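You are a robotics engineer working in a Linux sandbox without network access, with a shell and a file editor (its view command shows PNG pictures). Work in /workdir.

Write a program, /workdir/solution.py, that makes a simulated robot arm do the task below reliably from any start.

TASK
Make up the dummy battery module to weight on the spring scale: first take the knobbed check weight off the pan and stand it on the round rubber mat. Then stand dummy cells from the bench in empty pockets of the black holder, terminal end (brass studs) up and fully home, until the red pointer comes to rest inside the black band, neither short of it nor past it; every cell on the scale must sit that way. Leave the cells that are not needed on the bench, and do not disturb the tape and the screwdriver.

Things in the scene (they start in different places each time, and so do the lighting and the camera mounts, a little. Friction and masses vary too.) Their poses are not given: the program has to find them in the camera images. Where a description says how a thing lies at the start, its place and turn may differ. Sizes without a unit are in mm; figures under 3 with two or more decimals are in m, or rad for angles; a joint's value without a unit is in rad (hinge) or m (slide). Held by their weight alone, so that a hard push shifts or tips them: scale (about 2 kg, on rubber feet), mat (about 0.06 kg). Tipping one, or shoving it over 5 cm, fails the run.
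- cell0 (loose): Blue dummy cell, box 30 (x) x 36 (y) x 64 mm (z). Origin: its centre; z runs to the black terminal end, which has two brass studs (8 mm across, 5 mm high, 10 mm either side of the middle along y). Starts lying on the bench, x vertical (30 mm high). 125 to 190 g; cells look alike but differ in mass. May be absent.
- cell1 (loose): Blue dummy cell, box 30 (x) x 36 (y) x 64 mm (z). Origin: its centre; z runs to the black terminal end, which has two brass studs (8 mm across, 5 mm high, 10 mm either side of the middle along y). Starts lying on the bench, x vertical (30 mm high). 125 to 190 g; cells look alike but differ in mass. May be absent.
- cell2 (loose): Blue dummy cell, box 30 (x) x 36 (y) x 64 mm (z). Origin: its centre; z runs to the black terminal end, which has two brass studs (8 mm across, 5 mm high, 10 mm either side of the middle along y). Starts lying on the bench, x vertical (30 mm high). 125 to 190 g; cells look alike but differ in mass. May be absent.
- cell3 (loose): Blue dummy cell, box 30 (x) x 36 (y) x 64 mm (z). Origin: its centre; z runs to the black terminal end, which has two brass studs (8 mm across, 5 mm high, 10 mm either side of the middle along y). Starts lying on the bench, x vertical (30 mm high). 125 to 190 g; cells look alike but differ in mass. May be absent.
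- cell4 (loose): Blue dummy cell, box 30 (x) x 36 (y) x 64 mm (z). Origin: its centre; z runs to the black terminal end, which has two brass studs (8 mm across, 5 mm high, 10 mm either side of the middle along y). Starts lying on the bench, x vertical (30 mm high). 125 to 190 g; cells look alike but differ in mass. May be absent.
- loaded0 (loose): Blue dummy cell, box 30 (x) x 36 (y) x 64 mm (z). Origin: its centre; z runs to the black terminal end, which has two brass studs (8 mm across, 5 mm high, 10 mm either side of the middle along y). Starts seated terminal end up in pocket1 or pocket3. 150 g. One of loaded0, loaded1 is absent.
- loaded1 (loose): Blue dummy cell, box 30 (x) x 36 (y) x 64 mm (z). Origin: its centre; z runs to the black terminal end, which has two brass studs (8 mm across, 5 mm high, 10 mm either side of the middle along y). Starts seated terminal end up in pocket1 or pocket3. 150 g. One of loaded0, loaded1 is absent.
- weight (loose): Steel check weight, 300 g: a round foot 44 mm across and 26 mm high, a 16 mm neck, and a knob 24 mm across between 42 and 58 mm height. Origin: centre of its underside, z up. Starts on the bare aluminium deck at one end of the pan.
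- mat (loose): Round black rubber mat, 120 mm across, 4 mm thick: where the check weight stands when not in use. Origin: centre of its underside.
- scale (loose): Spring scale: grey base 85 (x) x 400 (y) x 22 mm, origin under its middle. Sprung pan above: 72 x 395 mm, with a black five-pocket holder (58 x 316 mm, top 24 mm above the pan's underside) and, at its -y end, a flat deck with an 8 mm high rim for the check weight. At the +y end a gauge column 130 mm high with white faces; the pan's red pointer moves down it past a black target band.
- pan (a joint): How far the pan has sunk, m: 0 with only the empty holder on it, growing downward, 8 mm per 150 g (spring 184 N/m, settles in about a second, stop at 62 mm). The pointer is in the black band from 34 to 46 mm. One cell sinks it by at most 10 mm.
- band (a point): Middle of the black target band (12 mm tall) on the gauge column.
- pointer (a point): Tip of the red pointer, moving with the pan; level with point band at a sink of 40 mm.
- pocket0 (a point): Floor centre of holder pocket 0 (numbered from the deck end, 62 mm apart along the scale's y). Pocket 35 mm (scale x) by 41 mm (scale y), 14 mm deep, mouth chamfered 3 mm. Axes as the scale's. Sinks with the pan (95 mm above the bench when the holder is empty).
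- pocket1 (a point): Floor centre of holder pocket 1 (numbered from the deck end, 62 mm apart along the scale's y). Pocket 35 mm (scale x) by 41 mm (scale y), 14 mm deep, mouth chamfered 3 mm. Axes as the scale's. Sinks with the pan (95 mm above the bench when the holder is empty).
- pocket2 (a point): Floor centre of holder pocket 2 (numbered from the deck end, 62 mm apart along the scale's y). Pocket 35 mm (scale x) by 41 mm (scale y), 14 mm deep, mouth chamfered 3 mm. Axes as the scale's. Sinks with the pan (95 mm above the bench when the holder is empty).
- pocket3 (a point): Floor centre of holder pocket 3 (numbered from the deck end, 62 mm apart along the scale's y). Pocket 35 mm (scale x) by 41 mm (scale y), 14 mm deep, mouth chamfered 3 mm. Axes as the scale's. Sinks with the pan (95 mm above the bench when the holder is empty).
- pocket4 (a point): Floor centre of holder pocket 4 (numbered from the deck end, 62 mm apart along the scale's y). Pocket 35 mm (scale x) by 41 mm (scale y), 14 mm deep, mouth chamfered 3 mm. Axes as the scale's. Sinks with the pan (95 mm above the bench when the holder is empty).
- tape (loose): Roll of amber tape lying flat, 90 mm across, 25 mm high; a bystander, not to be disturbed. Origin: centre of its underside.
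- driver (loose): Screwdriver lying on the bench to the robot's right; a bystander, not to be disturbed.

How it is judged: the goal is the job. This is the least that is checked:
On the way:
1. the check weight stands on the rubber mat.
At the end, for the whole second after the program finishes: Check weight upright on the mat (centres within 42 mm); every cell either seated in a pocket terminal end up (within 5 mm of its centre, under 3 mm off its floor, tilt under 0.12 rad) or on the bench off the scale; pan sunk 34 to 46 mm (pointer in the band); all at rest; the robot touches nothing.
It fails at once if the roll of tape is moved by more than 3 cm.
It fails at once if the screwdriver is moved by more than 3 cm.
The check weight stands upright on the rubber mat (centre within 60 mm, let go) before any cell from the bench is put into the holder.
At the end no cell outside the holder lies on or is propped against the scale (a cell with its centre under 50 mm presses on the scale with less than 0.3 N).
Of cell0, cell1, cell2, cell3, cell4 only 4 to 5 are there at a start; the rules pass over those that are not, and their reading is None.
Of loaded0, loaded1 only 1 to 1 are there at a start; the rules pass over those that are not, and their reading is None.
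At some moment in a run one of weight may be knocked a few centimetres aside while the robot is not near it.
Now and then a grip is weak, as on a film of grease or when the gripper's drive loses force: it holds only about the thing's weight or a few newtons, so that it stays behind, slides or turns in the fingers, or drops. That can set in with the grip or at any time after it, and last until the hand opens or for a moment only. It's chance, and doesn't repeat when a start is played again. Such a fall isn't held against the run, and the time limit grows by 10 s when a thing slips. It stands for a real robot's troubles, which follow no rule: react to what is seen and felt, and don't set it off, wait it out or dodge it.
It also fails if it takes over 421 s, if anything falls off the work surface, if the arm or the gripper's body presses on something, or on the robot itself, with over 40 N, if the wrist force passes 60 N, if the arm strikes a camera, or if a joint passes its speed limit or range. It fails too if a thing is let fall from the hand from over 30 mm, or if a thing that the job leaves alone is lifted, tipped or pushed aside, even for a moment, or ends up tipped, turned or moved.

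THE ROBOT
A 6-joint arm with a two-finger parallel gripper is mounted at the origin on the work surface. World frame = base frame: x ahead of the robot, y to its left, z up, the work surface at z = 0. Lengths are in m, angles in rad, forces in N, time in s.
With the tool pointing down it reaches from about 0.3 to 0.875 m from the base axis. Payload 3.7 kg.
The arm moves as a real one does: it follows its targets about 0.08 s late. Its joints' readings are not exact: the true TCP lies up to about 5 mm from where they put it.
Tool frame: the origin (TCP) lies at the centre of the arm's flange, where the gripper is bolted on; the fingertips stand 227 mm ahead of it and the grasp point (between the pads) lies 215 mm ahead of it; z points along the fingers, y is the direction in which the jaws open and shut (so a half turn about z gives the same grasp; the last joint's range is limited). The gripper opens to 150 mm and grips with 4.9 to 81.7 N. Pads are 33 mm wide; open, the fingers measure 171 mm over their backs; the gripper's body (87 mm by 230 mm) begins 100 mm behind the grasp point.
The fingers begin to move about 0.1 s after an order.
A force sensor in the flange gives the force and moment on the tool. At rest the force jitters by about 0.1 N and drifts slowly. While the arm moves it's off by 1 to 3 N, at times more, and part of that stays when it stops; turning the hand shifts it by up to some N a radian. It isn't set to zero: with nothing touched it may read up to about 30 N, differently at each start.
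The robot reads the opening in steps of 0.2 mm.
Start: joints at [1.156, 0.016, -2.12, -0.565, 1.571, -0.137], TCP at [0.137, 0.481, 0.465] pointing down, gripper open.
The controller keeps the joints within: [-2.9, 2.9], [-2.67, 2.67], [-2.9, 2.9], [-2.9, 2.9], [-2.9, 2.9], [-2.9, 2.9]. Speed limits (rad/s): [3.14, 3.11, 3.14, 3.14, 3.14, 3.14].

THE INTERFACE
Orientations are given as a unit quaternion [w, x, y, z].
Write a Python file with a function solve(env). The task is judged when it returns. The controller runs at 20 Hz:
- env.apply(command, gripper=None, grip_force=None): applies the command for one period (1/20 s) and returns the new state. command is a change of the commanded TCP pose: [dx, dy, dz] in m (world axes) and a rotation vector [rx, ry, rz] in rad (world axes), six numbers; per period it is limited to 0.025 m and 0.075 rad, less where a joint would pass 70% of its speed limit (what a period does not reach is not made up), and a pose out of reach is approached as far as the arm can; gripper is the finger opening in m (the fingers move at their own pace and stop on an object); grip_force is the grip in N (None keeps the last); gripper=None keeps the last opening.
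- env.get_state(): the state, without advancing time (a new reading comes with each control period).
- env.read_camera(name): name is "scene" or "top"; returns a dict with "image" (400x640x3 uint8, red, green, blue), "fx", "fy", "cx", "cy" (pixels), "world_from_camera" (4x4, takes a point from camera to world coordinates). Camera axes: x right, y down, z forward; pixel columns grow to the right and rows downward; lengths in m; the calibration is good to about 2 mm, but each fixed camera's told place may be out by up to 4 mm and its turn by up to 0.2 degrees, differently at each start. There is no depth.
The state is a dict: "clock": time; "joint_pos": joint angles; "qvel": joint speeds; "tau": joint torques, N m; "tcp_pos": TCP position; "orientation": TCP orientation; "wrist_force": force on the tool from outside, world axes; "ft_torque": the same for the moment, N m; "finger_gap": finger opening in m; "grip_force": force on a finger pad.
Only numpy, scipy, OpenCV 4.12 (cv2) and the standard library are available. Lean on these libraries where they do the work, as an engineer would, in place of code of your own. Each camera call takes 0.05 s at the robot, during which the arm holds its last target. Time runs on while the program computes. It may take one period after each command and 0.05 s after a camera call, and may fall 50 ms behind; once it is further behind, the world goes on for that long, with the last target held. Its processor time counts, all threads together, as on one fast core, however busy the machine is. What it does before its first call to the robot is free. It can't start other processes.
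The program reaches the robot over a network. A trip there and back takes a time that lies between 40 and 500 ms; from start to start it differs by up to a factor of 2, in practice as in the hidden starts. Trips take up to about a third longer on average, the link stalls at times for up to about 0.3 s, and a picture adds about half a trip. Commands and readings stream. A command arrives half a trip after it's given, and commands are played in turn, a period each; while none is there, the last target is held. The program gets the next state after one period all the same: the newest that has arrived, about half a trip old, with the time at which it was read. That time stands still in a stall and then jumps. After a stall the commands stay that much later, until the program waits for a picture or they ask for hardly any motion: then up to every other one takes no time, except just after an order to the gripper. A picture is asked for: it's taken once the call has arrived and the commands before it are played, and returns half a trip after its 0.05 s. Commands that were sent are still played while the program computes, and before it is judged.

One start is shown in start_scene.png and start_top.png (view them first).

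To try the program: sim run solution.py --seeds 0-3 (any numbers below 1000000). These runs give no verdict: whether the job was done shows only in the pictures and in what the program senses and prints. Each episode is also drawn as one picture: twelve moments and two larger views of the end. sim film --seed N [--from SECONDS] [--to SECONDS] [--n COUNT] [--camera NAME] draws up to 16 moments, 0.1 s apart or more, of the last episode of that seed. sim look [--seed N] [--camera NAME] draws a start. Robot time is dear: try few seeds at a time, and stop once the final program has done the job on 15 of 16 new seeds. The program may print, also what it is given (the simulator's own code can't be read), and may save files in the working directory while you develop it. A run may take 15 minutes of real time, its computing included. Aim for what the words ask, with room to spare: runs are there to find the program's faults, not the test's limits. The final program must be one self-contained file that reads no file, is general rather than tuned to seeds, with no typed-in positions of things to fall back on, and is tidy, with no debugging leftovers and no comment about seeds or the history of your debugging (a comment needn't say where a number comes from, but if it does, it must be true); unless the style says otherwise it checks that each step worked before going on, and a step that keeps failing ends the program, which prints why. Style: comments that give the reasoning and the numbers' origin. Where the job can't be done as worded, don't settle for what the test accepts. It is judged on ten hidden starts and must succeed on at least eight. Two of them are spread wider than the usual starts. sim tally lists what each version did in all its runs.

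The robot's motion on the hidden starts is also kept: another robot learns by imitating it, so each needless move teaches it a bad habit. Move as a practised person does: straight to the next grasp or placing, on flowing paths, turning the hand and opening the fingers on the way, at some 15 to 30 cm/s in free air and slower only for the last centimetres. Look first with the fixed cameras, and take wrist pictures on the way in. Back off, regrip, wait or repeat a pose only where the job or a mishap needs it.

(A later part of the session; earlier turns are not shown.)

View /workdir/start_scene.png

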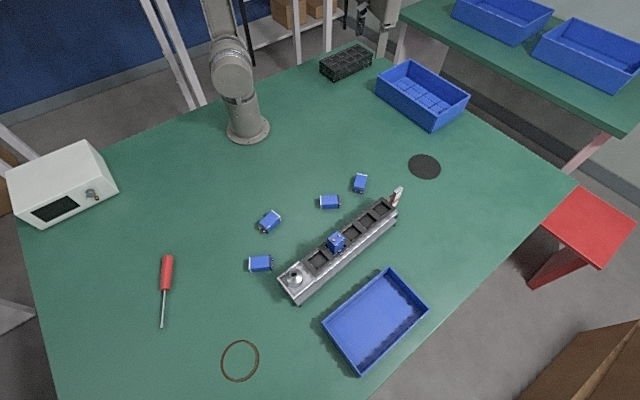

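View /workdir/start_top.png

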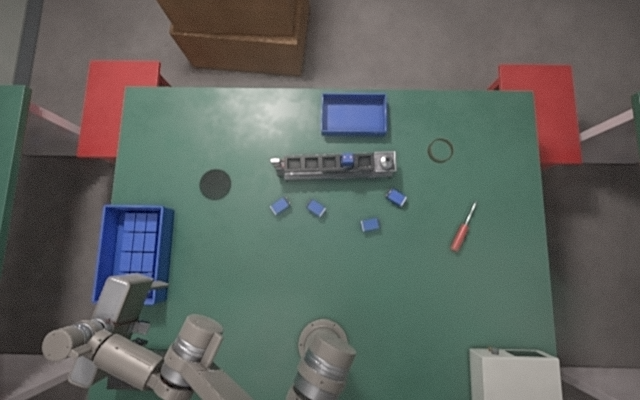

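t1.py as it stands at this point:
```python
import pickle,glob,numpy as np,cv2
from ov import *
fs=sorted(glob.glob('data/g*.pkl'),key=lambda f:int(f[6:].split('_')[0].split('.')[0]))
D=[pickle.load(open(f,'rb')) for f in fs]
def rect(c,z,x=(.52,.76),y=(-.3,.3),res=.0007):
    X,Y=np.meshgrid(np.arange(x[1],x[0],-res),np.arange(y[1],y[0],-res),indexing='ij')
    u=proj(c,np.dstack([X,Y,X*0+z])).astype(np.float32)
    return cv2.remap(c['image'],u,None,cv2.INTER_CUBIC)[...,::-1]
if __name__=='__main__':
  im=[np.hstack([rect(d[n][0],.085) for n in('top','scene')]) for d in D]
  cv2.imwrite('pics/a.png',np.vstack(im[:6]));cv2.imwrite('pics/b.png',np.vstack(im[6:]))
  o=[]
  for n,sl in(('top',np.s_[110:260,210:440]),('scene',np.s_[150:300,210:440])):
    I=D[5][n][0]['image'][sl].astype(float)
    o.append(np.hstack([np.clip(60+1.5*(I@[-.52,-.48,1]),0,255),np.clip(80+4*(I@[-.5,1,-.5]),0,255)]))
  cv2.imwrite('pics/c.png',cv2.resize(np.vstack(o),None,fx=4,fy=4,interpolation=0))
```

```bash
cd /workdir; cat > p2.py <<'E'


def search_weight(views, centre, reach):
    """(score, place) of the best match for a standing check weight near `centre`."""
    for span, step in ((reach, 0.003), (0.003, 0.001)):
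        offsets = grid(*[np.arange(-span, span + step / 2, step)] * 2, [0])
        spots = centre + offsets
        scores = np.mean([weight_edges(view, spots) for view in views], 0)
        centre = spots[scores.argmax()]
    return scores.max(), centre


WEIGHT_SEEN = 0.38


# ================================ The arm ================================

TOOL_AXES = np.array([[0.0, -1, 0], [0, 0, -1], [1, 0, 0]])  # the tool's axes in the last link


def arm_points(joints):
    """Shoulder, elbow, joint 4 and wrist in the arm's plane, that plane's normal, and the hand."""
    q = np.moveaxis(np.asarray(joints), -1, 0)
    swing = turn("z", q[0])
    points = [swing @ (0, 0, SHOULDER_Z)]
    for lean, length in ((q[1], UPPER_ARM), (q[1] - q[2], FOREARM), (q[1] - q[2] + q[3], WRIST_LINK)):
        link = swing @ turn("y", lean)
        points.append(points[-1] + length * link[..., 2])
    tool = link @ turn("z", q[4]) @ turn("y", -q[5]) @ TOOL_AXES
    side = swing[..., 1]
    grasp = points[-1] + SIDE_OFFSET * side + (FLANGE + GRASP_POINT) * tool[..., 2]
    return points, side, pose(grasp, tool)


def joints_for(hand):
    """Joint angles, elbow up as at the start; NaN where the arm cannot take the pose."""
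    wrist = hand[..., :3, 3] - (FLANGE + GRASP_POINT) * hand[..., :3, 2]
    with np.errstate(invalid="ignore"):
        reach = np.sqrt(wrist[..., 0] ** 2 + wrist[..., 1] ** 2 - SIDE_OFFSET ** 2)
        swing = np.arctan2(wrist[..., 1], wrist[..., 0]) - np.arctan2(SIDE_OFFSET, np.nan_to_num(reach))
        rest = turn("z", -swing) @ hand[..., :3, :3] @ TOOL_AXES.T
        lean = np.arctan2(rest[..., 2, 1], -rest[..., 0, 1])
        out = reach - WRIST_LINK * np.sin(lean)
        up = wrist[..., 2] - SHOULDER_Z - WRIST_LINK * np.cos(lean)
        bend = np.arccos((out ** 2 + up ** 2 - UPPER_ARM ** 2 - FOREARM ** 2) / (2 * UPPER_ARM * FOREARM))
        shoulder = np.arctan2(out, up) - np.arctan2(FOREARM * np.sin(bend), UPPER_ARM + FOREARM * np.cos(bend))
        joints = np.stack([swing, shoulder, -bend, lean - shoulder - bend,
                           np.arccos(rest[..., 1, 1].clip(-1, 1)),
                           -np.arctan2(rest[..., 1, 2], rest[..., 1, 0])], -1)
    # Joint 4's housing must stay off the base column; each is some 55 mm in radius.
    allowed = ((joints > JOINT_LOW) & (joints < JOINT_HIGH)).all(-1) & (out > 0.125)
    return np.where(allowed[..., None], joints, np.nan)


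def pointing(heading, lean=0.0):
    """The hand pointing down, its fingertips then swung by `lean` towards `heading`."""
    return turn("z", heading) @ turn("y", -lean) @ turn("x", np.pi)


BALL = np.vstack([CORNERS / np.sqrt(3), np.eye(3), -np.eye(3)])


def arm_solids(joints):
    """Convex solids round the links, sized from the pictures."""
    (shoulder, elbow, fourth, wrist), side, hand = arm_points(joints)
    wrist = wrist + SIDE_OFFSET * side
    links = [([shoulder - 0.03 * side, shoulder + 0.1 * side, elbow - 0.03 * side, elbow + 0.1 * side], 0.07),
             ([elbow - 0.04 * side, fourth - 0.04 * side, fourth + SIDE_OFFSET * side], 0.055),
             ([fourth + SIDE_OFFSET * side, wrist], 0.045),
             ([wrist - 0.07 * hand[:3, 2], wrist + FLANGE * hand[:3, 2]], 0.04)]
    return [np.vstack([end + BALL * radius for end in ends]) for ends, radius in links]


def body_points():
    """Points on the gripper's body.  In the pictures it is 64 mm thick and starts
    110 mm back; only its middle, with the finger slides and a module on the -x
    side, fills the stated 87 mm and starts 100 mm back."""
    points = []
    for y in np.linspace(-0.115, 0.115, 15):
        back = np.interp(abs(y), (0.045, 0.115), (-0.057, -0.032))
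        front = np.interp(abs(y), (0.070, 0.115), (-0.100, -0.110))
        across, along = np.linspace(back, 0.032, 5), np.linspace(-GRASP_POINT, front, 5)
        points += [grid(across, [y], [front]), grid((back, 0.032), [y], along[:-1])]
        if abs(y) > 0.11:
            points.append(grid(across[1:-1], [y], along[:-1]))
    return np.vstack(points)


BODY_POINTS = body_points()
FINGER_POINTS = grid(np.linspace(-PAD_HALF, PAD_HALF, 4), (-FINGER_THICK, -1e-6, 1e-6, FINGER_THICK),
                     (FINGERTIP, 0.002, -0.01, -0.025, -0.045, -0.07))
CELL_POINTS = grid((-1, 0, 1), (-1, 0, 1), (-1, -0.5, 0, 0.5, 1)) * CELL
BENCH = (pose((0, 0, -1.0)), np.array([5.0, 5.0, 1.0]))


def finger_points(gap):
    return FINGER_POINTS + np.outer(np.sign(FINGER_POINTS[:, 1]), (0, gap / 2, 0))


def obstacle(frame, corners):
    """A box given by its corners in a frame, as (pose of its centre, half sizes)."""
    return frame @ pose(corners.mean(0)), np.ptp(corners, axis=0) / 2


def distance(points, obstacles, radius=0.0):
    """For each row of points, the least distance from balls at them to any obstacle, up to 50 mm."""
    least = np.full(len(points), 0.05)
    low, high = points.min(1) - radius - 0.05, points.max(1) + radius + 0.05
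    for frame, half in obstacles:
        extent = np.abs(frame[:3, :3]) @ half
        near = ((low < frame[:3, 3] + extent) & (high > frame[:3, 3] - extent)).all(1)
        if near.any():
            beyond = np.abs(local(frame, points[near])) - half
            apart = np.linalg.norm(beyond.clip(0), axis=-1) + beyond.max(-1).clip(None, 0)
            least[near] = np.minimum(least[near], apart.min(1) - radius)
    return least


def slack(hands, gap, obstacles, load=None):
    """Room to spare at each hand pose, beyond what errors of aim may use up; -1 if out of reach."""
    joints = joints_for(hands)
    if np.isnan(joints).any():
        return np.full(len(hands), -1.0)
    obstacles = obstacles + [BENCH]
    (_, _, fourth, wrist), side, _ = arm_points(joints)
    balls = np.stack([fourth - 0.04 * side, fourth] +
                     [fourth + (wrist - fourth) * along + SIDE_OFFSET * side for along in (0, 0.33, 0.67, 1)], 1)
    rooms = [distance(place(hands, finger_points(gap)), obstacles) - 0.003,
             distance(place(hands, BODY_POINTS), obstacles) - 0.009,
             distance(balls, obstacles, 0.05) - 0.010]
    if load is not None:
        rooms.append(distance(place(hands, load), obstacles) + 0.001)
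    return np.min(rooms, 0)


def timed_path(start, legs):
    """Hand poses, one a period, through (pose, speed) legs with the corners rounded; or None."""
    joints, times = [joints_for(start)[None]], [np.zeros(1)]
    share = np.linspace(0, 1, 21)[:, None]
    for goal, speed in legs:
        ends = joints_for(np.array([start, goal]))
        if np.isnan(ends).any():
            return None
        # The grasp point goes straight.  The hand turns as the joints would
        # turn it, which is the way round that keeps the last joint in range.
        hands = arm_points(ends[0] + share * (ends[1] - ends[0]))[2]
        hands[:, :3, 3] = start[:3, 3] + share * (goal[:3, 3] - start[:3, 3])
        leg = joints_for(hands)
        if np.isnan(leg).any():
            return None
        turns = Rotation.from_matrix(hands[:, :3, :3])
        flange = hands[:, :3, 3] - GRASP_POINT * hands[:, :3, 2]
        # The controller clips at 0.5 m/s, 1.5 rad/s and 2.2 rad/s a joint, and
        # does not make up what it clips; these rates stay well under that.
        needs = np.max([np.linalg.norm(np.diff(hands[:, :3, 3], axis=0), axis=1) / speed,
                        np.linalg.norm(np.diff(flange, axis=0), axis=1) / 0.36,
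                        (turns[1:] * turns[:-1].inv()).magnitude() / 1.15,
                        np.abs(np.diff(leg, axis=0)).max(1) / 1.5], 0)
        joints.append(leg[1:])
        times.append(times[-1][-1] + np.cumsum(needs + 1e-6))
        start = goal
    joints, times = np.vstack(joints), np.concatenate(times)
    # Averaging over 0.4 s eases the start and the stop, and rounds the corners.
    ticks = np.arange(-3, np.ceil(times[-1] / PERIOD) + 5) * PERIOD
    track = np.stack([np.interp(ticks, times, column) for column in joints.T], 1)
    window = np.hanning(11)[1:-1]
    return arm_points(ndimage.convolve1d(track, window / window.sum(), axis=0, mode="nearest"))[2]


def route(start, goal, gap, obstacles, leave=None, arrive=None, load=None, last=SLOW):
    """The lowest clear path that sets off along `leave` and comes in from `arrive`; or None."""
    for rise in (0.0, 0.03, 0.06, 0.10, 0.15):
        legs = []
        if leave is not None:
            legs.append((shifted(start, leave + rise * UP), NEAR))
        elif rise:
            legs.append((shifted(start, rise * UP), FAST))
        if arrive is None:
            legs.append((goal, FAST))
        else:
            above = arrive + rise * UP
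            legs += [(shifted(goal, above), FAST),
                     (shifted(goal, above * 0.015 / np.linalg.norm(above)), NEAR), (goal, last)]
        path = timed_path(start, legs)
        if path is None:
            continue
        probes = path[np.r_[0:len(path) - 1:2, -1]]
        room = slack(probes, gap, obstacles, load)
        # Things are close at the two ends; away from them 12 mm more is asked for.
        wanted = np.min([min(room[end], 0) - 0.001
                         + 0.2 * (np.linalg.norm(probes[:, :3, 3] - probes[end, :3, 3], axis=1) - 0.05).clip(0)
                         for end in (0, -1)], 0)
        if room.min() > -0.5 and (room >= wanted.clip(None, 0.012)).all():
            return path
    return None


class Robot:
    """Streams poses to the controller and keeps track of the one last commanded."""

    def __init__(self, env):
        self.env = env
        self.state = env.get_state()
        self.hand = self.read_hand()
        self.opening = self.state["finger_gap"]
        self.width = None  # of the thing held

    def read_hand(self):
        return arm_points(self.state["joint_pos"])[2]

    def step(self, hand, **gripper):
        def flange(frame):
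            return frame[:3, 3] - GRASP_POINT * frame[:3, 2]

        spin = Rotation.from_matrix(hand[:3, :3] @ self.hand[:3, :3].T).as_rotvec()
        self.state = self.env.apply(np.r_[flange(hand) - flange(self.hand), spin], **gripper)
        self.hand = hand

    def wait(self, periods):
        for _ in range(periods):
            self.step(self.hand)

    def holding(self):
        return self.width is not None and self.state["finger_gap"] > self.width / 2

    def follow(self, path, opening=None, until_touch=False):
        """Play a path, setting the fingers on the way.  Stops if the load is lost or
        the hand meets something; with `until_touch`, meeting something is the aim."""
        if path is None:
            raise Mishap("there is no clear way for the arm")
        forces = [self.state["wrist_force"]]
        for i, hand in enumerate(path):
            if i == 0 and opening is not None:
                self.opening = opening
                self.step(hand, gripper=opening)
            else:
                self.step(hand)
            if self.width is not None and not self.holding():
                self.brake(path[i:])
                raise Mishap("the load slipped from the fingers")
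            # The sensor wanders by a few newtons as the arm moves and turns,
            # so it is compared with its own readings of a second before.
            forces.append(self.state["wrist_force"])
            push = forces[-1] - np.median(forces[-25:][:10], axis=0)
            landing = until_touch and np.linalg.norm(hand[:3, 3] - path[-1, :3, 3]) < 0.012
            if landing and push[2] > 6:
                return
            if np.linalg.norm(push) > 15:
                for earlier in path[max(i - 15, 0):i][::-1]:
                    self.step(earlier)
                raise Mishap("the hand met something")

    def brake(self, path):
        """Come to rest within the next two periods' worth of a path."""
        joints = joints_for(path[:3])
        for along in np.cumsum([0.8, 0.6, 0.4, 0.2]):
            self.step(arm_points([np.interp(along, range(len(joints)), column) for column in joints.T])[2])

    def grip(self, width, force):
        """Close the fingers, and check that they have stopped on something `width` across."""
        self.step(self.hand, gripper=0.0, grip_force=force)
        gaps = {}
        for _ in range(60):
            self.wait(1)
            gaps[self.state["clock"]] = gap = self.state["finger_gap"]  # a stalled link repeats itself
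            recent = list(gaps.values())[-3:]
            if gap < self.opening - 0.003 and len(recent) == 3 and np.ptp(recent) < 0.0005:
                break
        if abs(gap - width) > 0.0035:
            self.release(self.opening)
            raise Mishap(f"the fingers closed to {gap * 1000:.0f} mm, not {width * 1000:.0f} mm")
        self.width = gap

    def release(self, opening):
        self.step(self.hand, gripper=opening)
        self.opening, self.width = opening, None
        for _ in range(40):
            if self.state["finger_gap"] > opening - 0.004:
                return
            self.wait(1)
        raise GiveUp("the fingers do not open")

    def look(self):
        """Both pictures, once the arm, which runs 0.08 s late, has come to rest."""
        self.wait(2)
        shots = [self.env.read_camera(name) for name in ("top", "scene")]
        self.state = self.env.get_state()
        # Should the controller have clipped a step, carry on from where the arm is.
        if np.abs(self.read_hand() - self.hand).max() > 0.006 and np.abs(self.state["qvel"]).max() < 0.01:
            self.hand = self.read_hand()
        return shots


# ============================ What is where ============================

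class Scene:
    """The bench as last seen."""

    def __init__(self, robot):
        self.robot = robot
        shots = robot.look()
        views = [View(shot) for shot in shots]
        bare = bare_bench(views[0])
        grey = np.float32(~bare & (views[0].blue < 30))
        self.mat = find_mat(views[0], grey)
        self.scale, self.anchor = find_scale(views, grey)
        self.sink = START_SINK
        self.seated = {self.anchor: np.zeros(2)}  # pocket: the cell's offset in it, in the order filled
        self.loose = []
        self.bins = [self.find_bins(view) for view in views]

        # The two cameras disagree by up to 10 mm.  Each is moved so that it sees
        # the scale at their mean, which makes them agree where it matters.
        self.corrections = [np.eye(4)] * 2
        seen = [fit_scale(view, self.scale, self.anchor) for view in self.views(shots)]
        self.scale = pose(np.mean(seen, 0)[:3, 3], Rotation.from_matrix(np.array(seen)[:, :3, :3]).mean().as_matrix())
        self.corrections = [self.scale @ np.linalg.inv(frame) for frame in seen]

        views = self.views(shots)
        self.bare = bare
        self.bench = np.zeros(bare.shape, np.uint8)
        cv2.fillConvexPoly(self.bench, cv2.convexHull(max(blobs(bare), key=len).astype(np.int32)), 1)
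        self.bench = cv2.erode(self.bench, disc(3)) > 0
        self.loose = find_cells(views, self.drawn_cells(), self.bench)
        self.fixtures = self.find_fixtures(views[0])
        self.locate_weight(views)

    def find_bins(self, view):
        """The blue of patches too large to be cells: three together cover under 2000 pixels."""
        blue = (view.blue > 25) & ~view.outline([place(self.scale, part) for part in scale_parts(START_SINK)])
        own = view.outline([place(in_pocket(self.scale, self.anchor, START_SINK), CORNERS * CELL)], 2)
        mask = np.zeros_like(blue)
        for patch in blobs(blue & ~own, 2000):
            mask[patch[:, 1], patch[:, 0]] = True
        image = np.where(grown(mask, 4), view.blue, 0)
        return cv2.inpaint(image, np.uint8(own & grown(mask, 4)), 2, cv2.INPAINT_NS)

    def find_fixtures(self, top):
        """Obstacles round the bins and the small things that are to be left alone."""
        known = [place(self.scale, part) for part in scale_parts(self.sink) + [COLUMN]]
        known += [place(cell, CORNERS * CELL) for cell, _ in self.drawn_cells()]
        known.append(ring(MAT_RADIUS, 0) + self.mat)
        bins = (top.bins > 25) & self.bench
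        # The screwdriver's shaft and the tape's wall are thin and only dim the green.
        dimmed = top.green < 0.72 * cv2.morphologyEx(top.green, cv2.MORPH_CLOSE, disc(5))
        things = (~self.bare | dimmed) & self.bench & ~(top.outline(known, 4) | top.hidden | grown(bins, 4))
        fixtures = []
        # The tape is 25 mm high and the screwdriver about as thick; the bins' height is a generous guess.
        for mask, height in ((things, 0.032), (bins, 0.11)):
            for patch in blobs(mask, 25):
                centre, size, angle = cv2.minAreaRect(np.float32(top.on_level(patch, 0.01)[:, :2]))
                half = np.r_[size, height] / 2
                fixtures.append((pose((*centre, half[2]), turn("z", np.radians(angle))), half))
        return fixtures

    def views(self, shots):
        """The pictures, with what the arm hides marked; a loaded hand is drawn, not marked."""
        state = self.robot.state
        solids = arm_solids(state["joint_pos"])
        if not self.robot.holding():
            solids += [place(self.robot.read_hand(), part) for part in hand_parts(state["finger_gap"])]
        views = [View(shot, correction) for shot, correction in zip(shots, self.corrections)]
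        for view, bins in zip(views, self.bins):
            view.bins, view.hidden = bins, view.outline(solids, 4)
        return views

    def look(self):
        return self.views(self.robot.look())

    def seated_cells(self):
        return [in_pocket(self.scale, pocket, self.sink, offset) for pocket, offset in self.seated.items()]

    def drawn_cells(self):
        return [(cell, IN_POCKET) for cell in self.seated_cells()] + [(cell, 0) for cell in self.loose]

    def obstacles(self, without=None, weight=True):
        """Everything that the arm must keep off, as boxes, less the cell `without`."""
        boxes = [obstacle(self.scale, part) for part in scale_parts(self.sink) + [COLUMN]]
        boxes.append((pose(self.mat / (1, 1, 2)), np.array([0.055, 0.055, MAT_TOP / 2])))
        boxes += [(cell, CELL + (0, 0, 0.005 * (cell[2, 2] > 0.9))) for cell, _ in self.drawn_cells()
                  if cell is not without]
        if weight:
            boxes += [obstacle(self.weight, part) for part in WEIGHT_PARTS]
        return boxes + self.fixtures

    def holder_top(self):
        return POCKET_FLOOR + POCKET_DEPTH - self.sink

    def off_scale(self, cell):
        """The gap between a cell and the scale's footprint."""
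        footprint = obstacle(self.scale, box((-0.0425, -0.236, 0), (0.0425, 0.215, 0.3)))
        return distance(place(cell, CELL_POINTS)[None], [footprint])[0]

    def weight_on_mat(self):
        """Upright, with its foot (22 mm) wholly on the mat (60 mm) and 5 mm to spare."""
        return self.weight[2, 2] > 0.99 and np.linalg.norm(self.weight[:3, 3] - self.mat) < 0.033

    def check_weight(self, views):
        """Look for the weight on and round the mat; False if neither camera has it in view."""
        clear = [view for view in views
                 if not view.hidden[view.window(drum(0.035, 0, 0.058) + self.weight[:3, 3], 0)].any()]
        if not clear:
            return False
        for reach in (0.009, 0.066):
            score, spot = search_weight(clear, self.weight[:3, 3], reach)
            if score > WEIGHT_SEEN + 0.1 * (reach < 0.01):
                self.weight = pose(spot)
                return True
        raise Mishap("the check weight is not where it was put")

    def locate_weight(self, views):
        """Find the weight: on the deck, on the mat, or wherever it may have fallen."""
        top = views[0]
        places = [(place(self.scale, (0, DECK_Y, DECK_Z - self.sink)), 0.015), (self.mat, 0.066)]
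        cells = top.outline([place(cell, CORNERS * CELL) for cell, _ in self.drawn_cells()], 3)
        # The weight covers 120 pixels or more of bench that was bare at the start.
        for patch in blobs(self.bare & ~bare_bench(top) & self.bench & ~cells & ~top.hidden, 50):
            places.append((top.on_level(patch.mean(0), 0.02) * (1, 1, 0), 0.024))
        score, spot = max((search_weight(views, *where) for where in places), key=lambda match: match[0])
        if score < WEIGHT_SEEN:
            raise Mishap("the check weight is not to be seen")
        self.weight = pose(spot)

    def read_pan(self, views, free=()):
        """Measure the pan's sink on the seated cells, and where in their pockets the
        `free` ones stand.  Returns the misfit."""
        def offsets(x):
            moves = dict(zip(free, x[3:].reshape(-1, 2)))
            return {pocket: offset + moves.get(pocket, 0) for pocket, offset in self.seated.items()}

        def model(x):
            return [(in_pocket(self.scale, pocket, self.sink + x[0], offset + x[1:3]), IN_POCKET)
                    for pocket, offset in offsets(x).items()], ()

        # x: the sink, a slight shift of the whole scale, then the free cells' offsets.
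        spread = np.r_[np.inf, 0.0005, 0.0005, np.full(2 * len(free), 0.005)]
        steps = np.r_[0.002, np.full(len(spread) - 1, 0.001)]
        x, misfit = fit_cells(views, model, steps, [(cell, 0) for cell in self.loose], spread)
        self.seated, self.sink = offsets(x), self.sink + x[0]
        return misfit

    def survey(self, views):
        """Take stock afresh; only the cell that was seated at the start is relied on."""
        order, self.seated, self.loose = list(self.seated), {self.anchor: np.zeros(2)}, []

        def anchor_misfit(sink):
            cell = in_pocket(self.scale, self.anchor, sink)
            span = np.vstack([place(in_pocket(self.scale, self.anchor, end), CORNERS * CELL) for end in (0, 0.062)])
            return sum(np.sum(blue_misfit(view, view.window(span, 3), [(cell, IN_POCKET)]) ** 2) for view in views)

        self.sink = min(np.arange(0.004, 0.06, 0.003), key=anchor_misfit)
        # A pocket is taken as filled, for now, if both cameras see blue all over
        # where the top of a cell in it would be.
        lid = grid((-0.01, 0.01), (-0.012, 0, 0.012), [CELL[2]])
        for pocket in order + [pocket for pocket in range(5) if pocket not in order]:
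            points = place(in_pocket(self.scale, pocket, self.sink), lid)
            if min(np.sort(view.sample(view.blue - view.bins, points))[1] for view in views) > 22:
                self.seated.setdefault(pocket, np.zeros(2))
        self.read_pan(views, list(self.seated)[1:])
        for pocket in list(self.seated)[1:]:
            if not self.is_seated(views, pocket):
                del self.seated[pocket]
        self.loose = find_cells(views, self.drawn_cells(), self.bench)
        self.read_pan(views, list(self.seated)[1:])
        self.locate_weight(views)

    def is_seated(self, views, pocket):
        """Whether the cell in a pocket is upright, inside its walls and down on its floor.

        A cell caught on the rim stands 11 mm too high or leans by 0.3 rad.
        """
        index = list(self.seated).index(pocket)
        others = self.drawn_cells()
        cell = others.pop(index)[0]

        def model(x):
            return [(cell @ pose(x[:3], Rotation.from_rotvec((*x[3:], 0)).as_matrix()), IN_POCKET)], ()

        x, misfit = fit_cells(views, model, (0.001, 0.001, 0.002, 0.04, 0.04), others)
        return (misfit < GOOD_FIT and np.abs(self.seated[pocket] + x[:2]).max() < 0.005
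                and abs(x[2]) < 0.005 and np.hypot(*x[3:]) < 0.13)

    def held_cell(self, views, grip):
        """The pose of the cell in the hand, as the cameras see it.

        The pads fix its two other angles, but it can have slid or swung between them.
        """
        hand = self.robot.read_hand()
        in_hand = np.linalg.inv(grip)
        parts = hand_parts(self.robot.state["finger_gap"])

        def model(x):
            # x: how far out the hand is (3), then the cell's slide (2) and swing between the pads.
            true_hand = hand @ pose(x[:3])
            cell = true_hand @ pose((x[3], 0, x[4]), turn("y", x[5])) @ in_hand
            beside = [cell[:3, 3] + side * 0.023 * hand[:3, 1] for side in (1, -1)]
            return [(cell, 0)], list(zip([place(true_hand, part) for part in parts], beside + [hand[:3, 3] + UP * 0.3]))

        def attempt(start, slide, swing):
            spread = np.array([0.004, 0.004, 0.004, slide, slide, swing])
            steps = (0.001, 0.001, 0.001, 0.001, 0.001, 0.04)
            x, misfit = fit_cells(views, lambda x: model(start + x), steps, self.drawn_cells(), spread, rounds=9)
            return misfit, start + x

        best = attempt(np.zeros(6), 0.005, 0.05)
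        if best[0] > GOOD_FIT or abs(best[1][5]) > 0.08:
            best = min((attempt(np.r_[0, 0, 0, -drop * hand[2, 0], 0, -drop * hand[2, 2], swing], 0.02, 1.0)
                        for drop in (0, 0.015) for swing in (-0.6, 0, 0.6)), key=lambda fit: fit[0])
            best = attempt(best[1], 0.02, 1.0)
        misfit, x = best
        if misfit > 2 * GOOD_FIT:
            raise Mishap("the cell in the hand cannot be made out")
        # A swing under 0.05 rad is within the noise, and harmless in a shallow
        # pocket; only the cell's place is then taken from the fit.
        cell = model(x)[0][0][0]
        return pose(cell[:3, 3], (hand @ in_hand)[:3, :3]) if abs(x[5]) < 0.05 else cell


# =============================== Planning ===============================

TIP_CLEARANCE = 0.0065   # fingertips over the bench: the arm may be 5 mm out
RIM_CLEARANCE = 0.010    # over the holder: the grip's place along the cell is out as well
HOVER = 0.018            # the cell's foot over the holder while it is being measured
APPROACH = 0.07 * UP     # the straight stretch before a grasp and after it
SPARE = 0.010            # how much wider than a cell the fingers open to let it go
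# Leans of the hand at the pocket, best first.  Under 25 degrees it hides the cell
# from above; beyond 55 the wrist folds too far or nears the bench.
LEANS = np.radians([45, 49, 41, 52, 55, 36, 30, 25])


def grip_on(rotation, supports, centre=(0.0, 0.0, 0.0)):
    """The hand's pose in a thing's frame: at `centre`, then backed off between the
    pads' planes until the fingertips clear each (pose of the thing, level) support."""
    grip = pose(centre, rotation)
    for thing, level in supports:
        short = level - place(thing @ grip, finger_points(0.04))[:, 2].min()
        way = thing[2, :3] - rotation[:, 1] * (thing[2, :3] @ rotation[:, 1])
        grip[:3, 3] += max(short, 0) * way / max(way @ way, 0.25)
    return grip


def width_in(grip):
    return 2 * np.abs(grip[:3, 1]) @ CELL


class Planner:
    """Chooses grips, pockets and places on the bench."""

    def __init__(self, scene):
        self.scene = scene

    def support(self, cell):
        """The lowest that the fingertips may go beside this cell."""
        lowest = place(cell, CORNERS * CELL)[:, 2].min()
        over_holder = lowest > 0.02 and abs(local(self.scene.scale, cell[:3, 3])[1]) < 0.18
        return cell, max(lowest, self.scene.holder_top() * over_holder) + TIP_CLEARANCE

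    def opening_for(self, cell, grip, obstacles):
        """The widest opening that leaves as much room outside the fingers as inside; or None."""
        hands = np.array([shifted(cell @ grip, UP * z) for z in (0, 0.02, 0.05)])
        for room in (0.012, 0.009, 0.007, 0.005):
            opening = width_in(grip) + 2 * room
            beside = [thing for thing in obstacles if thing[0][2, 3] + thing[1].max() > cell[2, 3]
                      and thing[1][2] > MAT_TOP and thing[0][2, 3] > cell[2, 3] - 0.025]
            if distance(place(hands, finger_points(opening)), beside).min() > room - 0.002:
                return opening if slack(hands, opening, obstacles).min() > 0 else None
        return None

    def outward(self):
        """The pockets' frame turned, if need be, so that its x runs away from the robot."""
        scale = self.scene.scale
        return np.eye(4) if scale[:3, 0] @ scale[:3, 3] > 0 else HALF_TURN

    def seat_poses(self, pocket, flip, grip):
        """The hand over a pocket, home in it, and drawn back clear of the cameras' view.

        Home is where the pan will come to rest under the cell, so that it does
        not bounce when the fingers open.  The pan is so soft that a few mm of
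        error there make under a newton.
        """
        home = in_pocket(self.scene.scale, pocket, self.scene.sink + CELL_SINK) @ flip @ grip
        return (shifted(home, UP * (CELL_SINK + POCKET_DEPTH + HOVER)), home,
                shifted(home, -0.10 * home[:3, 2] + 0.01 * UP))

    def can_seat(self, pocket, flip, grip, obstacles):
        hover, home, away = self.seat_poses(pocket, flip, grip)
        # The pan and all on it give way under the cell, so they are passed at their present height.
        hands = np.array([hover, shifted(home, UP * CELL_SINK), away])
        return not np.isnan(joints_for(home)).any() and slack(hands, width_in(grip) + SPARE, obstacles).min() > 0

    def seatings(self, cell, obstacles):
        """Yield (grip, opening, pocket, flip): the ways to take this cell straight to a pocket."""
        scene = self.scene
        pockets = sorted((pocket for pocket in range(5) if pocket not in scene.seated),
                         key=lambda pocket: self.pocket_cost(pocket, cell))
        for lean, flip in itertools.product(LEANS, (np.eye(4), HALF_TURN)):
            rotation = (flip @ self.outward())[:3, :3].T @ pointing(0, lean)
            if cell[2, :3] @ rotation[:, 2] > -0.4:  # the hand would not point downwards
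                continue
            grip = grip_on(rotation, [self.support(cell), (STANDING, POCKET_DEPTH + RIM_CLEARANCE)])
            opening = self.opening_for(cell, grip, obstacles)
            if opening is not None:
                yield from ((grip, opening, pocket, flip) for pocket in pockets
                            if self.can_seat(pocket, flip, grip, obstacles))

    def pocket_cost(self, pocket, cell):
        """Near this cell is good; near one still to be picked, it would be in the hand's way."""
        spot = in_pocket(self.scene.scale, pocket, 0)[:2, 3]
        crowding = sum(max(0.22 - np.linalg.norm(place(other, (0, 0, 0.08))[:2] - spot), 0)
                       for other in self.scene.loose if other is not cell)
        return np.linalg.norm(cell[:2, 3] - spot) + 5 * crowding

    def rests(self, near, obstacles):
        """Yield free poses on the bench, nearest first, at a comfortable reach and
        turned so that the hand can lean over them as it must to seat the cell."""
        options = []
        for radius, bearing in itertools.product((0.40, 0.44, 0.48, 0.52), np.arange(-0.8, 0.81, 0.1)):
            spot = flat_pose(0, 0, bearing) @ pose((radius, 0, 0))
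            for heading, rest in ((np.pi / 2, ON_BROAD_FACE), (-np.pi / 2, ON_BROAD_FACE), (0, STANDING)):
                for flip in (np.eye(4), HALF_TURN):
                    target = spot @ flat_pose(0, 0, heading) @ rest @ flip
                    # The second term is 0 for no turn and 0.08 for a half turn.
                    cost = (np.linalg.norm(target[:2, 3] - near[:2, 3])
                            + 0.02 * (3 - np.sum(target[:3, :3] * near[:3, :3])))
                    options.append((cost, target))
        options.sort(key=lambda option: option[0])
        targets = np.array([target for _, target in options])
        return targets[distance(place(targets, CELL_POINTS), obstacles) > 0.035]

    def regrips(self, cell, obstacles, to_seat=True):
        """Yield (grip, opening, rest): the ways to move this cell to a better place on the bench."""
        rotations = []
        for axis, sign, angle in itertools.product((1, 0), (1, -1), np.radians(np.arange(0, 360, 15))):
            jaw = sign * np.eye(3)[axis]
            rotation = np.c_[np.cross(jaw, -UP), jaw, -UP] @ turn("y", angle)
            if (cell[2, :3] @ rotation[:, 2] < -0.5
                    and self.opening_for(cell, grip_on(rotation, [self.support(cell)]), obstacles)):
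                rotations.append(rotation)
        for rest in self.rests(cell, obstacles) if rotations else ():
            usable = [rotation for rotation in rotations if rest[2, :3] @ rotation[:, 2] < -0.5
                      and not np.isnan(joints_for(rest @ pose(rotation=rotation))).any()]
            if not usable or (to_seat and next(self.seatings(rest, obstacles), None) is None):
                continue
            for rotation in sorted(usable, key=lambda rotation: max(cell[2, :3] @ rotation[:, 2],
                                                                    rest[2, :3] @ rotation[:, 2])):
                grip = grip_on(rotation, [self.support(cell), self.support(rest)])
                opening = self.opening_for(cell, grip, obstacles)
                if opening and self.opening_for(rest, grip, obstacles):
                    yield grip, opening, rest


# ================================ The job ================================

CELL_GRIP = 35.0    # N; a cell weighs under 2 N, but the pads meet it off its centre
WEIGHT_GRIP = 20.0  # N; holds its 3 N well, yet slides at under the wrist's limit if set down early


class Job:
    def __init__(self, env):
        self.robot = Robot(env)
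        self.scene = Scene(self.robot)
        self.planner = Planner(self.scene)
        self.in_hand = None  # ("cell" or "weight", grip)
        self.weight_checked = True

    def run(self):
        failures, lost_track = 0, False
        for _ in range(40):
            try:
                if lost_track:
                    self.recover()
                    lost_track = False
                if not self.next_step():
                    return
                failures = 0
            except Mishap as mishap:
                print(f"Mishap: {mishap}.")
                failures, lost_track = failures + 1, True
                if failures == 5:
                    raise GiveUp(f"five tries in a row failed, the last because {mishap}") from None
        raise GiveUp("the job is making no progress")

    def next_step(self):
        """Do whatever is most pressing; False once nothing is left to do."""
        scene = self.scene
        strays = [cell for cell in scene.loose if scene.off_scale(cell) < 0.003]
        on_pan = [cell for cell in strays if cell[2, 3] > 0.05]
        if on_pan:
            if not (scene.weight_on_mat() and self.seat_one_of(on_pan) or self.move_one_of(on_pan, False)):
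                raise GiveUp("a fallen cell lies on the scale where the hand cannot take it")
        elif not scene.weight_on_mat():
            self.move_weight()
        elif scene.sink < ENOUGH and len(scene.seated) < 5 and scene.loose:
            # Cells near the scale go first, before seated ones get in the hand's way.
            cells = sorted(scene.loose, key=lambda cell: abs(local(scene.scale, cell[:3, 3])[0]))
            if not (self.seat_one_of(cells) or self.move_one_of(cells, True)):
                raise GiveUp("none of the cells left on the bench can be grasped")
        elif scene.sink < BAND[0]:
            raise GiveUp("the pointer is short of the band, and no cell or no pocket is left")
        elif scene.sink > BAND[1]:
            self.unseat()
        elif strays and self.move_one_of(strays, False):
            pass
        elif not self.weight_checked:
            self.stand_back()
            self.weight_checked = scene.check_weight(scene.look())
        else:
            return False
        return True

    # ---- The check weight

    def move_weight(self):
        robot, scene = self.robot, self.scene
        goal = pose(scene.mat)
        obstacles = scene.obstacles(weight=False)
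        # The pads cover the whole knob, and their tips stay 8 mm above the foot.
        # The opening allows for the weight having been knocked since it was seen.
        for opening, twist in itertools.product((0.08, 0.06, 0.04), (0, 0.8, -0.8, 1.57, -1.57)):
            take, put = (pose(thing[:3, 3] + 0.046 * UP, pointing(np.arctan2(thing[1, 3], thing[0, 3]) + twist))
                         for thing in (scene.weight, goal))
            grip = np.linalg.inv(scene.weight) @ take
            if slack(np.array([take, put]), opening, obstacles).min() < 0:
                continue
            reach = route(robot.hand, take, opening, scene.obstacles(), arrive=APPROACH)
            carry = self.lowering(take, put, KNOB_WIDTH, obstacles, self.load("weight", grip))
            if reach is not None and carry is not None:
                break
        else:
            raise GiveUp("the check weight stands where the hand cannot take it")
        robot.follow(reach, opening)
        robot.grip(KNOB_WIDTH, WEIGHT_GRIP)
        self.in_hand = ("weight", grip)
        robot.follow(carry, until_touch=True)
        self.let_go(KNOB_WIDTH + 0.024)
        if scene.weight[2, 3] > 0.02:
            scene.sink -= 0.300 * SINK_PER_KG
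        scene.weight = goal
        robot.follow(timed_path(robot.hand, [(shifted(robot.hand, 0.04 * UP), NEAR),
                                             (shifted(robot.hand, 0.10 * UP), FAST)]))
        views = scene.look()
        self.weight_checked = scene.check_weight(views)
        if not self.weight_checked:
            raise Mishap("the arm hides the check weight")
        scene.read_pan(views)

    # ---- Cells

    @staticmethod
    def load(kind, grip):
        return local(grip, CELL_POINTS if kind == "cell" else np.vstack(WEIGHT_PARTS))

    def lowering(self, start, put, width, obstacles, load):
        """A path that lifts a load clear and sets it down; it aims 1 mm low and stops on touching."""
        # The pan follows a load up by as much as 16 mm, and its rim is 8 mm more.
        return route(start, shifted(put, -0.001 * UP), width, obstacles, APPROACH, APPROACH, load, last=0.03)

    def let_go(self, opening):
        self.robot.release(opening)
        self.in_hand = None

    def take_cell(self, cell, grip, opening, reach):
        self.robot.follow(reach, opening)
        self.robot.grip(width_in(grip), CELL_GRIP)
        self.in_hand = ("cell", grip)
        if cell[2, 3] > 0.05:
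            self.scene.sink -= CELL_SINK
        self.scene.loose = [other for other in self.scene.loose if other is not cell]

    def reach_for(self, cell, grip, opening):
        obstacles = self.scene.obstacles()
        down_low = self.robot.hand[2, 3] < 0.07  # the fingers are still round a cell just set down
        return route(self.robot.hand, cell @ grip, opening, obstacles, 0.04 * UP if down_low else None, APPROACH)

    def seat_one_of(self, cells):
        """Take the first of these cells that can go straight to a pocket, and seat it."""
        scene, planner = self.scene, self.planner
        for cell in cells:
            obstacles = scene.obstacles(without=cell)
            for grip, opening, pocket, flip in itertools.islice(planner.seatings(cell, obstacles), 8):
                hover = planner.seat_poses(pocket, flip, grip)[0]
                from_the_near_side = (scene.scale @ planner.outward())[:3, :3] @ (-0.05, 0, 0.02)
                carry = route(cell @ grip, hover, width_in(grip), obstacles, APPROACH, from_the_near_side,
                              self.load("cell", grip), last=NEAR)
                reach = None if carry is None else self.reach_for(cell, grip, opening)
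                if reach is not None:
                    self.take_cell(cell, grip, opening, reach)
                    self.robot.follow(carry)
                    self.seat(pocket, flip)
                    return True
        return False

    def seat(self, pocket, flip):
        """From just above a pocket: measure the held cell, stand it in, and read the scale."""
        robot, scene, planner = self.robot, self.scene, self.planner
        for _ in range(3):
            views = scene.look()
            if not robot.holding():
                raise Mishap("the cell slipped from the fingers")
            # Taken against the commanded pose, the grip has all errors of arm and cameras in it.
            grip = np.linalg.inv(scene.held_cell(views, self.in_hand[1])) @ robot.hand
            self.in_hand = ("cell", grip)
            hover, home, away = planner.seat_poses(pocket, flip, grip)
            # A fingertip that reaches the holder first only leaves the cell that much to drop.
            raised = pose(0.004 * UP) @ grip
            if not planner.can_seat(pocket, flip, raised, scene.obstacles()):
                raise Mishap("the cell has shifted too far in the fingers to be seated")
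            if np.abs(hover - robot.hand)[:3, :3].max() < 0.04 and np.abs(hover - robot.hand)[:3, 3].max() < 0.015:
                break
            robot.follow(timed_path(robot.hand, [(hover, NEAR)]))
        else:
            raise Mishap("the cell keeps shifting in the fingers")
        robot.follow(timed_path(robot.hand, [(shifted(hover, -0.007 * UP), 0.08), (home, SLOW)]))
        self.let_go(width_in(grip) + SPARE)
        robot.follow(timed_path(robot.hand, [(shifted(home, -0.04 * home[:3, 2]), NEAR), (away, FAST)]))

        before = scene.sink
        scene.seated[pocket], scene.sink = np.zeros(2), before + CELL_SINK
        views = scene.look()
        misfit = scene.read_pan(views, [pocket])
        # One cell sinks the pan by 6.7 to 10.1 mm.
        if misfit > GOOD_FIT or abs(scene.sink - before - CELL_SINK) > 0.0035 or not scene.is_seated(views, pocket):
            raise Mishap(f"the cell does not look seated in pocket {pocket}")
        print(f"Pocket {pocket} filled; the pan has sunk {scene.sink * 1000:.1f} mm.")
        self.weight_checked = scene.check_weight(views)

    def move_one_of(self, cells, to_seat):
        """Move one of these cells to a free place on the bench, from which it can be seated if `to_seat`."""
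        for cell in cells:
            obstacles = self.scene.obstacles(without=cell)
            for grip, opening, rest in itertools.islice(self.planner.regrips(cell, obstacles, to_seat), 6):
                carry = self.lowering(cell @ grip, rest @ grip, width_in(grip), obstacles, self.load("cell", grip))
                reach = None if carry is None else self.reach_for(cell, grip, opening)
                if reach is not None:
                    print("Moving a cell to a clearer place on the bench.")
                    self.take_cell(cell, grip, opening, reach)
                    self.robot.follow(carry, until_touch=True)
                    self.let_go(width_in(grip) + 2 * SPARE)
                    self.scene.loose.append(rest)
                    if cell[2, 3] > 0.05 or not to_seat:
                        self.recover()
                    return True
        return False

    def unseat(self):
        """Past the band: the last cell goes back on the bench."""
        scene = self.scene
        scene.loose.append(scene.seated_cells()[-1])
        scene.seated.popitem()
        if not self.move_one_of(scene.loose[-1:], False):
            raise GiveUp("the pointer is past the band, and the last cell cannot be taken out")

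    # ---- After a mishap

    def recover(self):
        """Put down what is still held, get out of the cameras' way, and take stock."""
        robot = self.robot
        robot.wait(6)  # for the readings to catch up
        if robot.holding():
            self.put_down()
        robot.width = self.in_hand = None
        self.stand_back()
        self.scene.survey(self.scene.look())
        self.weight_checked = True

    def put_down(self):
        robot, scene = self.robot, self.scene
        kind, grip = self.in_hand
        obstacles, load = scene.obstacles(weight=kind == "cell"), self.load(kind, grip)
        if kind == "cell":
            rests = self.planner.rests(robot.hand @ np.linalg.inv(grip), obstacles)
        else:
            rests = [pose(scene.mat, (robot.hand @ np.linalg.inv(grip))[:3, :3])]
        # The grip was measured with the cameras' error of height in it, and the
        # fingertips may now reach past the cell: a drop of a few mm is allowed for.
        for drop, rest in itertools.product((0.003, 0.010, 0.018), rests):
            put = shifted(rest @ grip, drop * UP)
            if put[2, 2] < -0.4 and slack(put[None], robot.width + 2 * SPARE, obstacles)[0] > 0.002:
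                path = self.lowering(robot.hand, put, robot.width, obstacles, load)
                if path is not None:
                    robot.follow(path, until_touch=True)
                    self.let_go(robot.width + 2 * SPARE)
                    return
        raise GiveUp(f"there is nowhere to put the {kind} down")

    def stand_back(self):
        """Swing to the nearer side, where the arm hides none of the work from either camera."""
        robot = self.robot
        low = robot.hand[2, 3] < 0.2
        side = 1 if robot.hand[1, 3] > 0 else -1
        for bearing in (1.15 * side, -1.15 * side):
            aside = flat_pose(0, 0, bearing) @ pose((0.45, 0, 0.25), pointing(0))
            if np.abs(aside - robot.hand).max() < 0.01:
                return
            path = route(robot.hand, aside, robot.state["finger_gap"], self.scene.obstacles(),
                         APPROACH if low else None)
            if path is not None:
                break
        robot.follow(path)
        if robot.state["finger_gap"] < 0.02:
            robot.opening = 0.06
            robot.step(robot.hand, gripper=robot.opening)


def solve(env):
    try:
        job = Job(env)
        job.run()
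    except (GiveUp, Mishap) as reason:
        print(f"Stopped: {reason}.")
        return
    print(f"Done: the check weight is on the mat, and {len(job.scene.seated)} cells "
          f"sink the pan {job.scene.sink * 1000:.1f} mm (band: 34 to 46 mm).")
E
cat p1.py p2.py > solution.py
cat > devtail.py <<'E'

import pickle, time, os, traceback
_solve=solve
class Rec:
    def __init__(s,env): s.env=env; s.log=[]
    def apply(s,c,**k):
        st=s.env.apply(c,**k); s.log.append(('apply',np.array(c),k,st)); return st
    def get_state(s):
        st=s.env.get_state(); s.log.append(('state',st)); return st
    def read_camera(s,n):
        c=s.env.read_camera(n); s.log.append(('cam',n,c)); return c
def solve(env):
    r=Rec(env)
    try: _solve(r)
    except Exception: traceback.print_exc()
    st=[e for e in r.log if e[0]=='cam'][0][2]['world_from_camera']
    name=f"runs/r{len(os.listdir('runs')):03d}_{int(st[0,3]*1e5)}.pkl"; print(name)
    pickle.dump(r.log,open(name,'wb'))
E
mkdir -p runs
cat > fake.py <<'E'
# planner-only dry run on recorded first pictures
import solution as S, numpy as np, time, sys
from t1 import D
st0=D[0]['s']
class Env:
    def __init__(s,d): s.d=d
    def get_state(s): return st0
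    def apply(s,c,**k): return st0
    def read_camera(s,n): return s.d[n][0]
def dry(job,verbose=True):
    r,sc=job.robot,job.scene; ev=[]; T=[0]
    def follow(path,opening=None,until_touch=False):
        assert path is not None
        r.hand=path[-1];T[0]+=len(path)*.05
    r.follow=follow; r.grip=lambda w,f:None; r.release=lambda o:None
    sc.look=lambda:None; sc.check_weight=lambda v:True; sc.read_pan=lambda v,f=():0; sc.is_seated=lambda v,p:True
    r.holding=lambda:True; sc.held_cell=lambda v,g:r.hand@np.linalg.inv(g)
    oc=job.take_cell
    def tc(cell,grip,opening,reach):
        h=cell@grip; ev.append((round(np.degrees(np.arccos(-h[2,2]))),round(opening*1e3))); oc(cell,grip,opening,reach)
    job.take_cell=tc; ts=[]
    try:
        while 1:
            t=time.time()
            if not job.next_step(): break
            ts.append(round(time.time()-t,2))
    except (S.GiveUp,S.Mishap) as e: ev.append(str(e))
    return ev,ts,round(T[0],1)
if __name__=='__main__':
  S.print=lambda *a:None
  for k,d in enumerate(D):
    t=time.time();job=S.Job(Env(d));sc=job.scene
    print(k,round(time.time()-t,2),len(sc.loose),len(sc.fixtures),[np.r_[c[:2,3],np.arctan2(c[1,2],c[0,2]),abs(c[2,0])].round(2).tolist() for c in sc.loose])
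    print('   ',dry(job))
E
OMP_NUM_THREADS=1 python3 fake.py
```

```text
0 0.61 5 7 [[0.49, -0.15, -0.86, 1.0], [0.41, 0.11, -0.65, 1.0], [0.46, -0.26, 1.42, 1.0], [0.47, 0.24, -1.17, 1.0], [0.43, -0.01, 1.5, 1.0]]
    ([(45, 60), (45, 60), (45, 60), 'none of the cells left on the bench can be grasped'], [0.01, 0.04, 0.04, 0.04], 33.9)
1 0.76 4 7 [[0.53, 0.26, 1.18, 1.0], [0.47, -0.0, 1.45, 1.0], [0.49, -0.21, -1.31, 1.0], [0.41, -0.27, -1.15, 1.0]]
    ([(45, 60), (45, 60), (45, 60), 'none of the cells left on the bench can be grasped'], [0.03, 0.03, 0.03, 0.02], 33.2)
2 1.07 5 8 [[0.49, 0.18, 0.89, 1.0], [0.49, -0.2, -1.28, 1.0], [0.41, 0.14, -1.0, 1.0], [0.39, -0.32, -1.29, 1.0], [0.53, -0.08, 1.15, 1.0]]
    ([(45, 60), (45, 54), (45, 60), 'none of the cells left on the bench can be grasped'], [0.03, 0.05, 0.05, 0.05], 34.2)
3 1.09 4 6 [[0.49, 0.22, -1.07, 1.0], [0.39, -0.26, -1.45, 1.0], [0.42, -0.02, -1.33, 1.0], [0.49, -0.21, 1.15, 1.0]]
    ([(45, 60), (45, 60), (0, 60), (45, 60), 'none of the cells left on the bench can be grasped'], [0.01, 0.05, 0.05, 0.12, 0.02], 37.0)
4 0.56 5 7 [[0.4, -0.14, -0.98, 1.0], [0.41, 0.13, -1.16, 1.0], [0.45, 0.27, 1.11, 1.0], [0.5, -0.05, 1.08, 1.0], [0.49, -0.24, -0.84, 1.0]]
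    ([(45, 60), (45, 60), (49, 60), 'none of the cells left on the bench can be grasped'], [0.03, 0.04, 0.05, 0.07], 33.8)
5 0.48 4 7 [[0.54, -0.12, -1.16, 1.0], [0.51, 0.02, 1.63, 1.0], [0.46, 0.28, 1.1, 1.0], [0.44, 0.11, -1.05, 1.0]]
    ([(45, 60), (45, 60), (45, 60), (45, 60), 'none of the cells left on the bench can be grasped'], [0.01, 0.05, 0.05, 0.12, 0.03], 36.7)
6 0.82 5 8 [[0.47, -0.32, 1.5, 1.0], [0.47, 0.24, -1.27, 1.0], [0.47, 0.07, -1.19, 1.0], [0.51, -0.05, 1.42, 1.0], [0.46, -0.11, -0.76, 1.0]]
    ([(45, 60), (15, 60), (45, 60), (0, 60), (49, 60), 'none of the cells left on the bench can be grasped'], [0.03, 0.04, 0.14, 0.07, 0.14, 0.05], 41.6)
7 1.09 5 6 [[0.48, 0.08, 1.27, 1.0], [0.42, -0.21, -1.59, 0.0], [0.42, -0.04, -1.21, 1.0], [0.43, 0.18, -1.17, 1.0], [0.47, -0.28, 1.15, 1.0]]
    ([(45, 60), (0, 60), (45, 60), (41, 54), 'none of the cells left on the bench can be grasped'], [0.03, 0.08, 0.16, 0.06, 0.04], 37.1)
8 0.54 5 7 [[0.5, 0.1, -1.33, 1.0], [0.48, -0.04, 1.33, 1.0], [0.49, 0.24, -1.15, 1.0], [0.47, -0.21, -1.13, 1.0], [0.46, -0.34, 0.92, 1.0]]
    ([(45, 60), (45, 60), (0, 60), (45, 60), 'none of the cells left on the bench can be grasped'], [0.02, 0.06, 0.06, 0.16, 0.05], 37.2)
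9 0.75 4 7 [[0.46, -0.04, -1.24, 1.0], [0.48, -0.31, -1.14, 1.0], [0.48, 0.07, 1.16, 1.0], [0.47, -0.18, -1.54, 1.0]]
    ([(45, 60), (45, 60), (45, 60), 'none of the cells left on the bench can be grasped'], [0.01, 0.02, 0.02, 0.02], 33.9)
10 1.3 5 7 [[0.49, -0.26, -1.18, 1.0], [0.49, 0.28, 1.6, 1.0], [0.42, -0.08, -1.0, 1.0], [0.38, -0.21, 1.23, 1.0], [0.5, 0.04, -1.34, 1.0]]
    ([(40, 60), (45, 60), (45, 60), 'none of the cells left on the bench can be grasped'], [0.03, 0.02, 0.04, 0.03], 33.2)
11 0.48 4 6 [[0.51, -0.06, -1.47, 1.0], [0.45, 0.27, 0.91, 1.0], [0.4, -0.18, -0.98, 1.0], [0.47, -0.32, 0.98, 1.0]]
    ([(45, 60), (45, 60), (45, 60), 'none of the cells left on the bench can be grasped'], [0.02, 0.03, 0.03, 0.03], 34.5)
```

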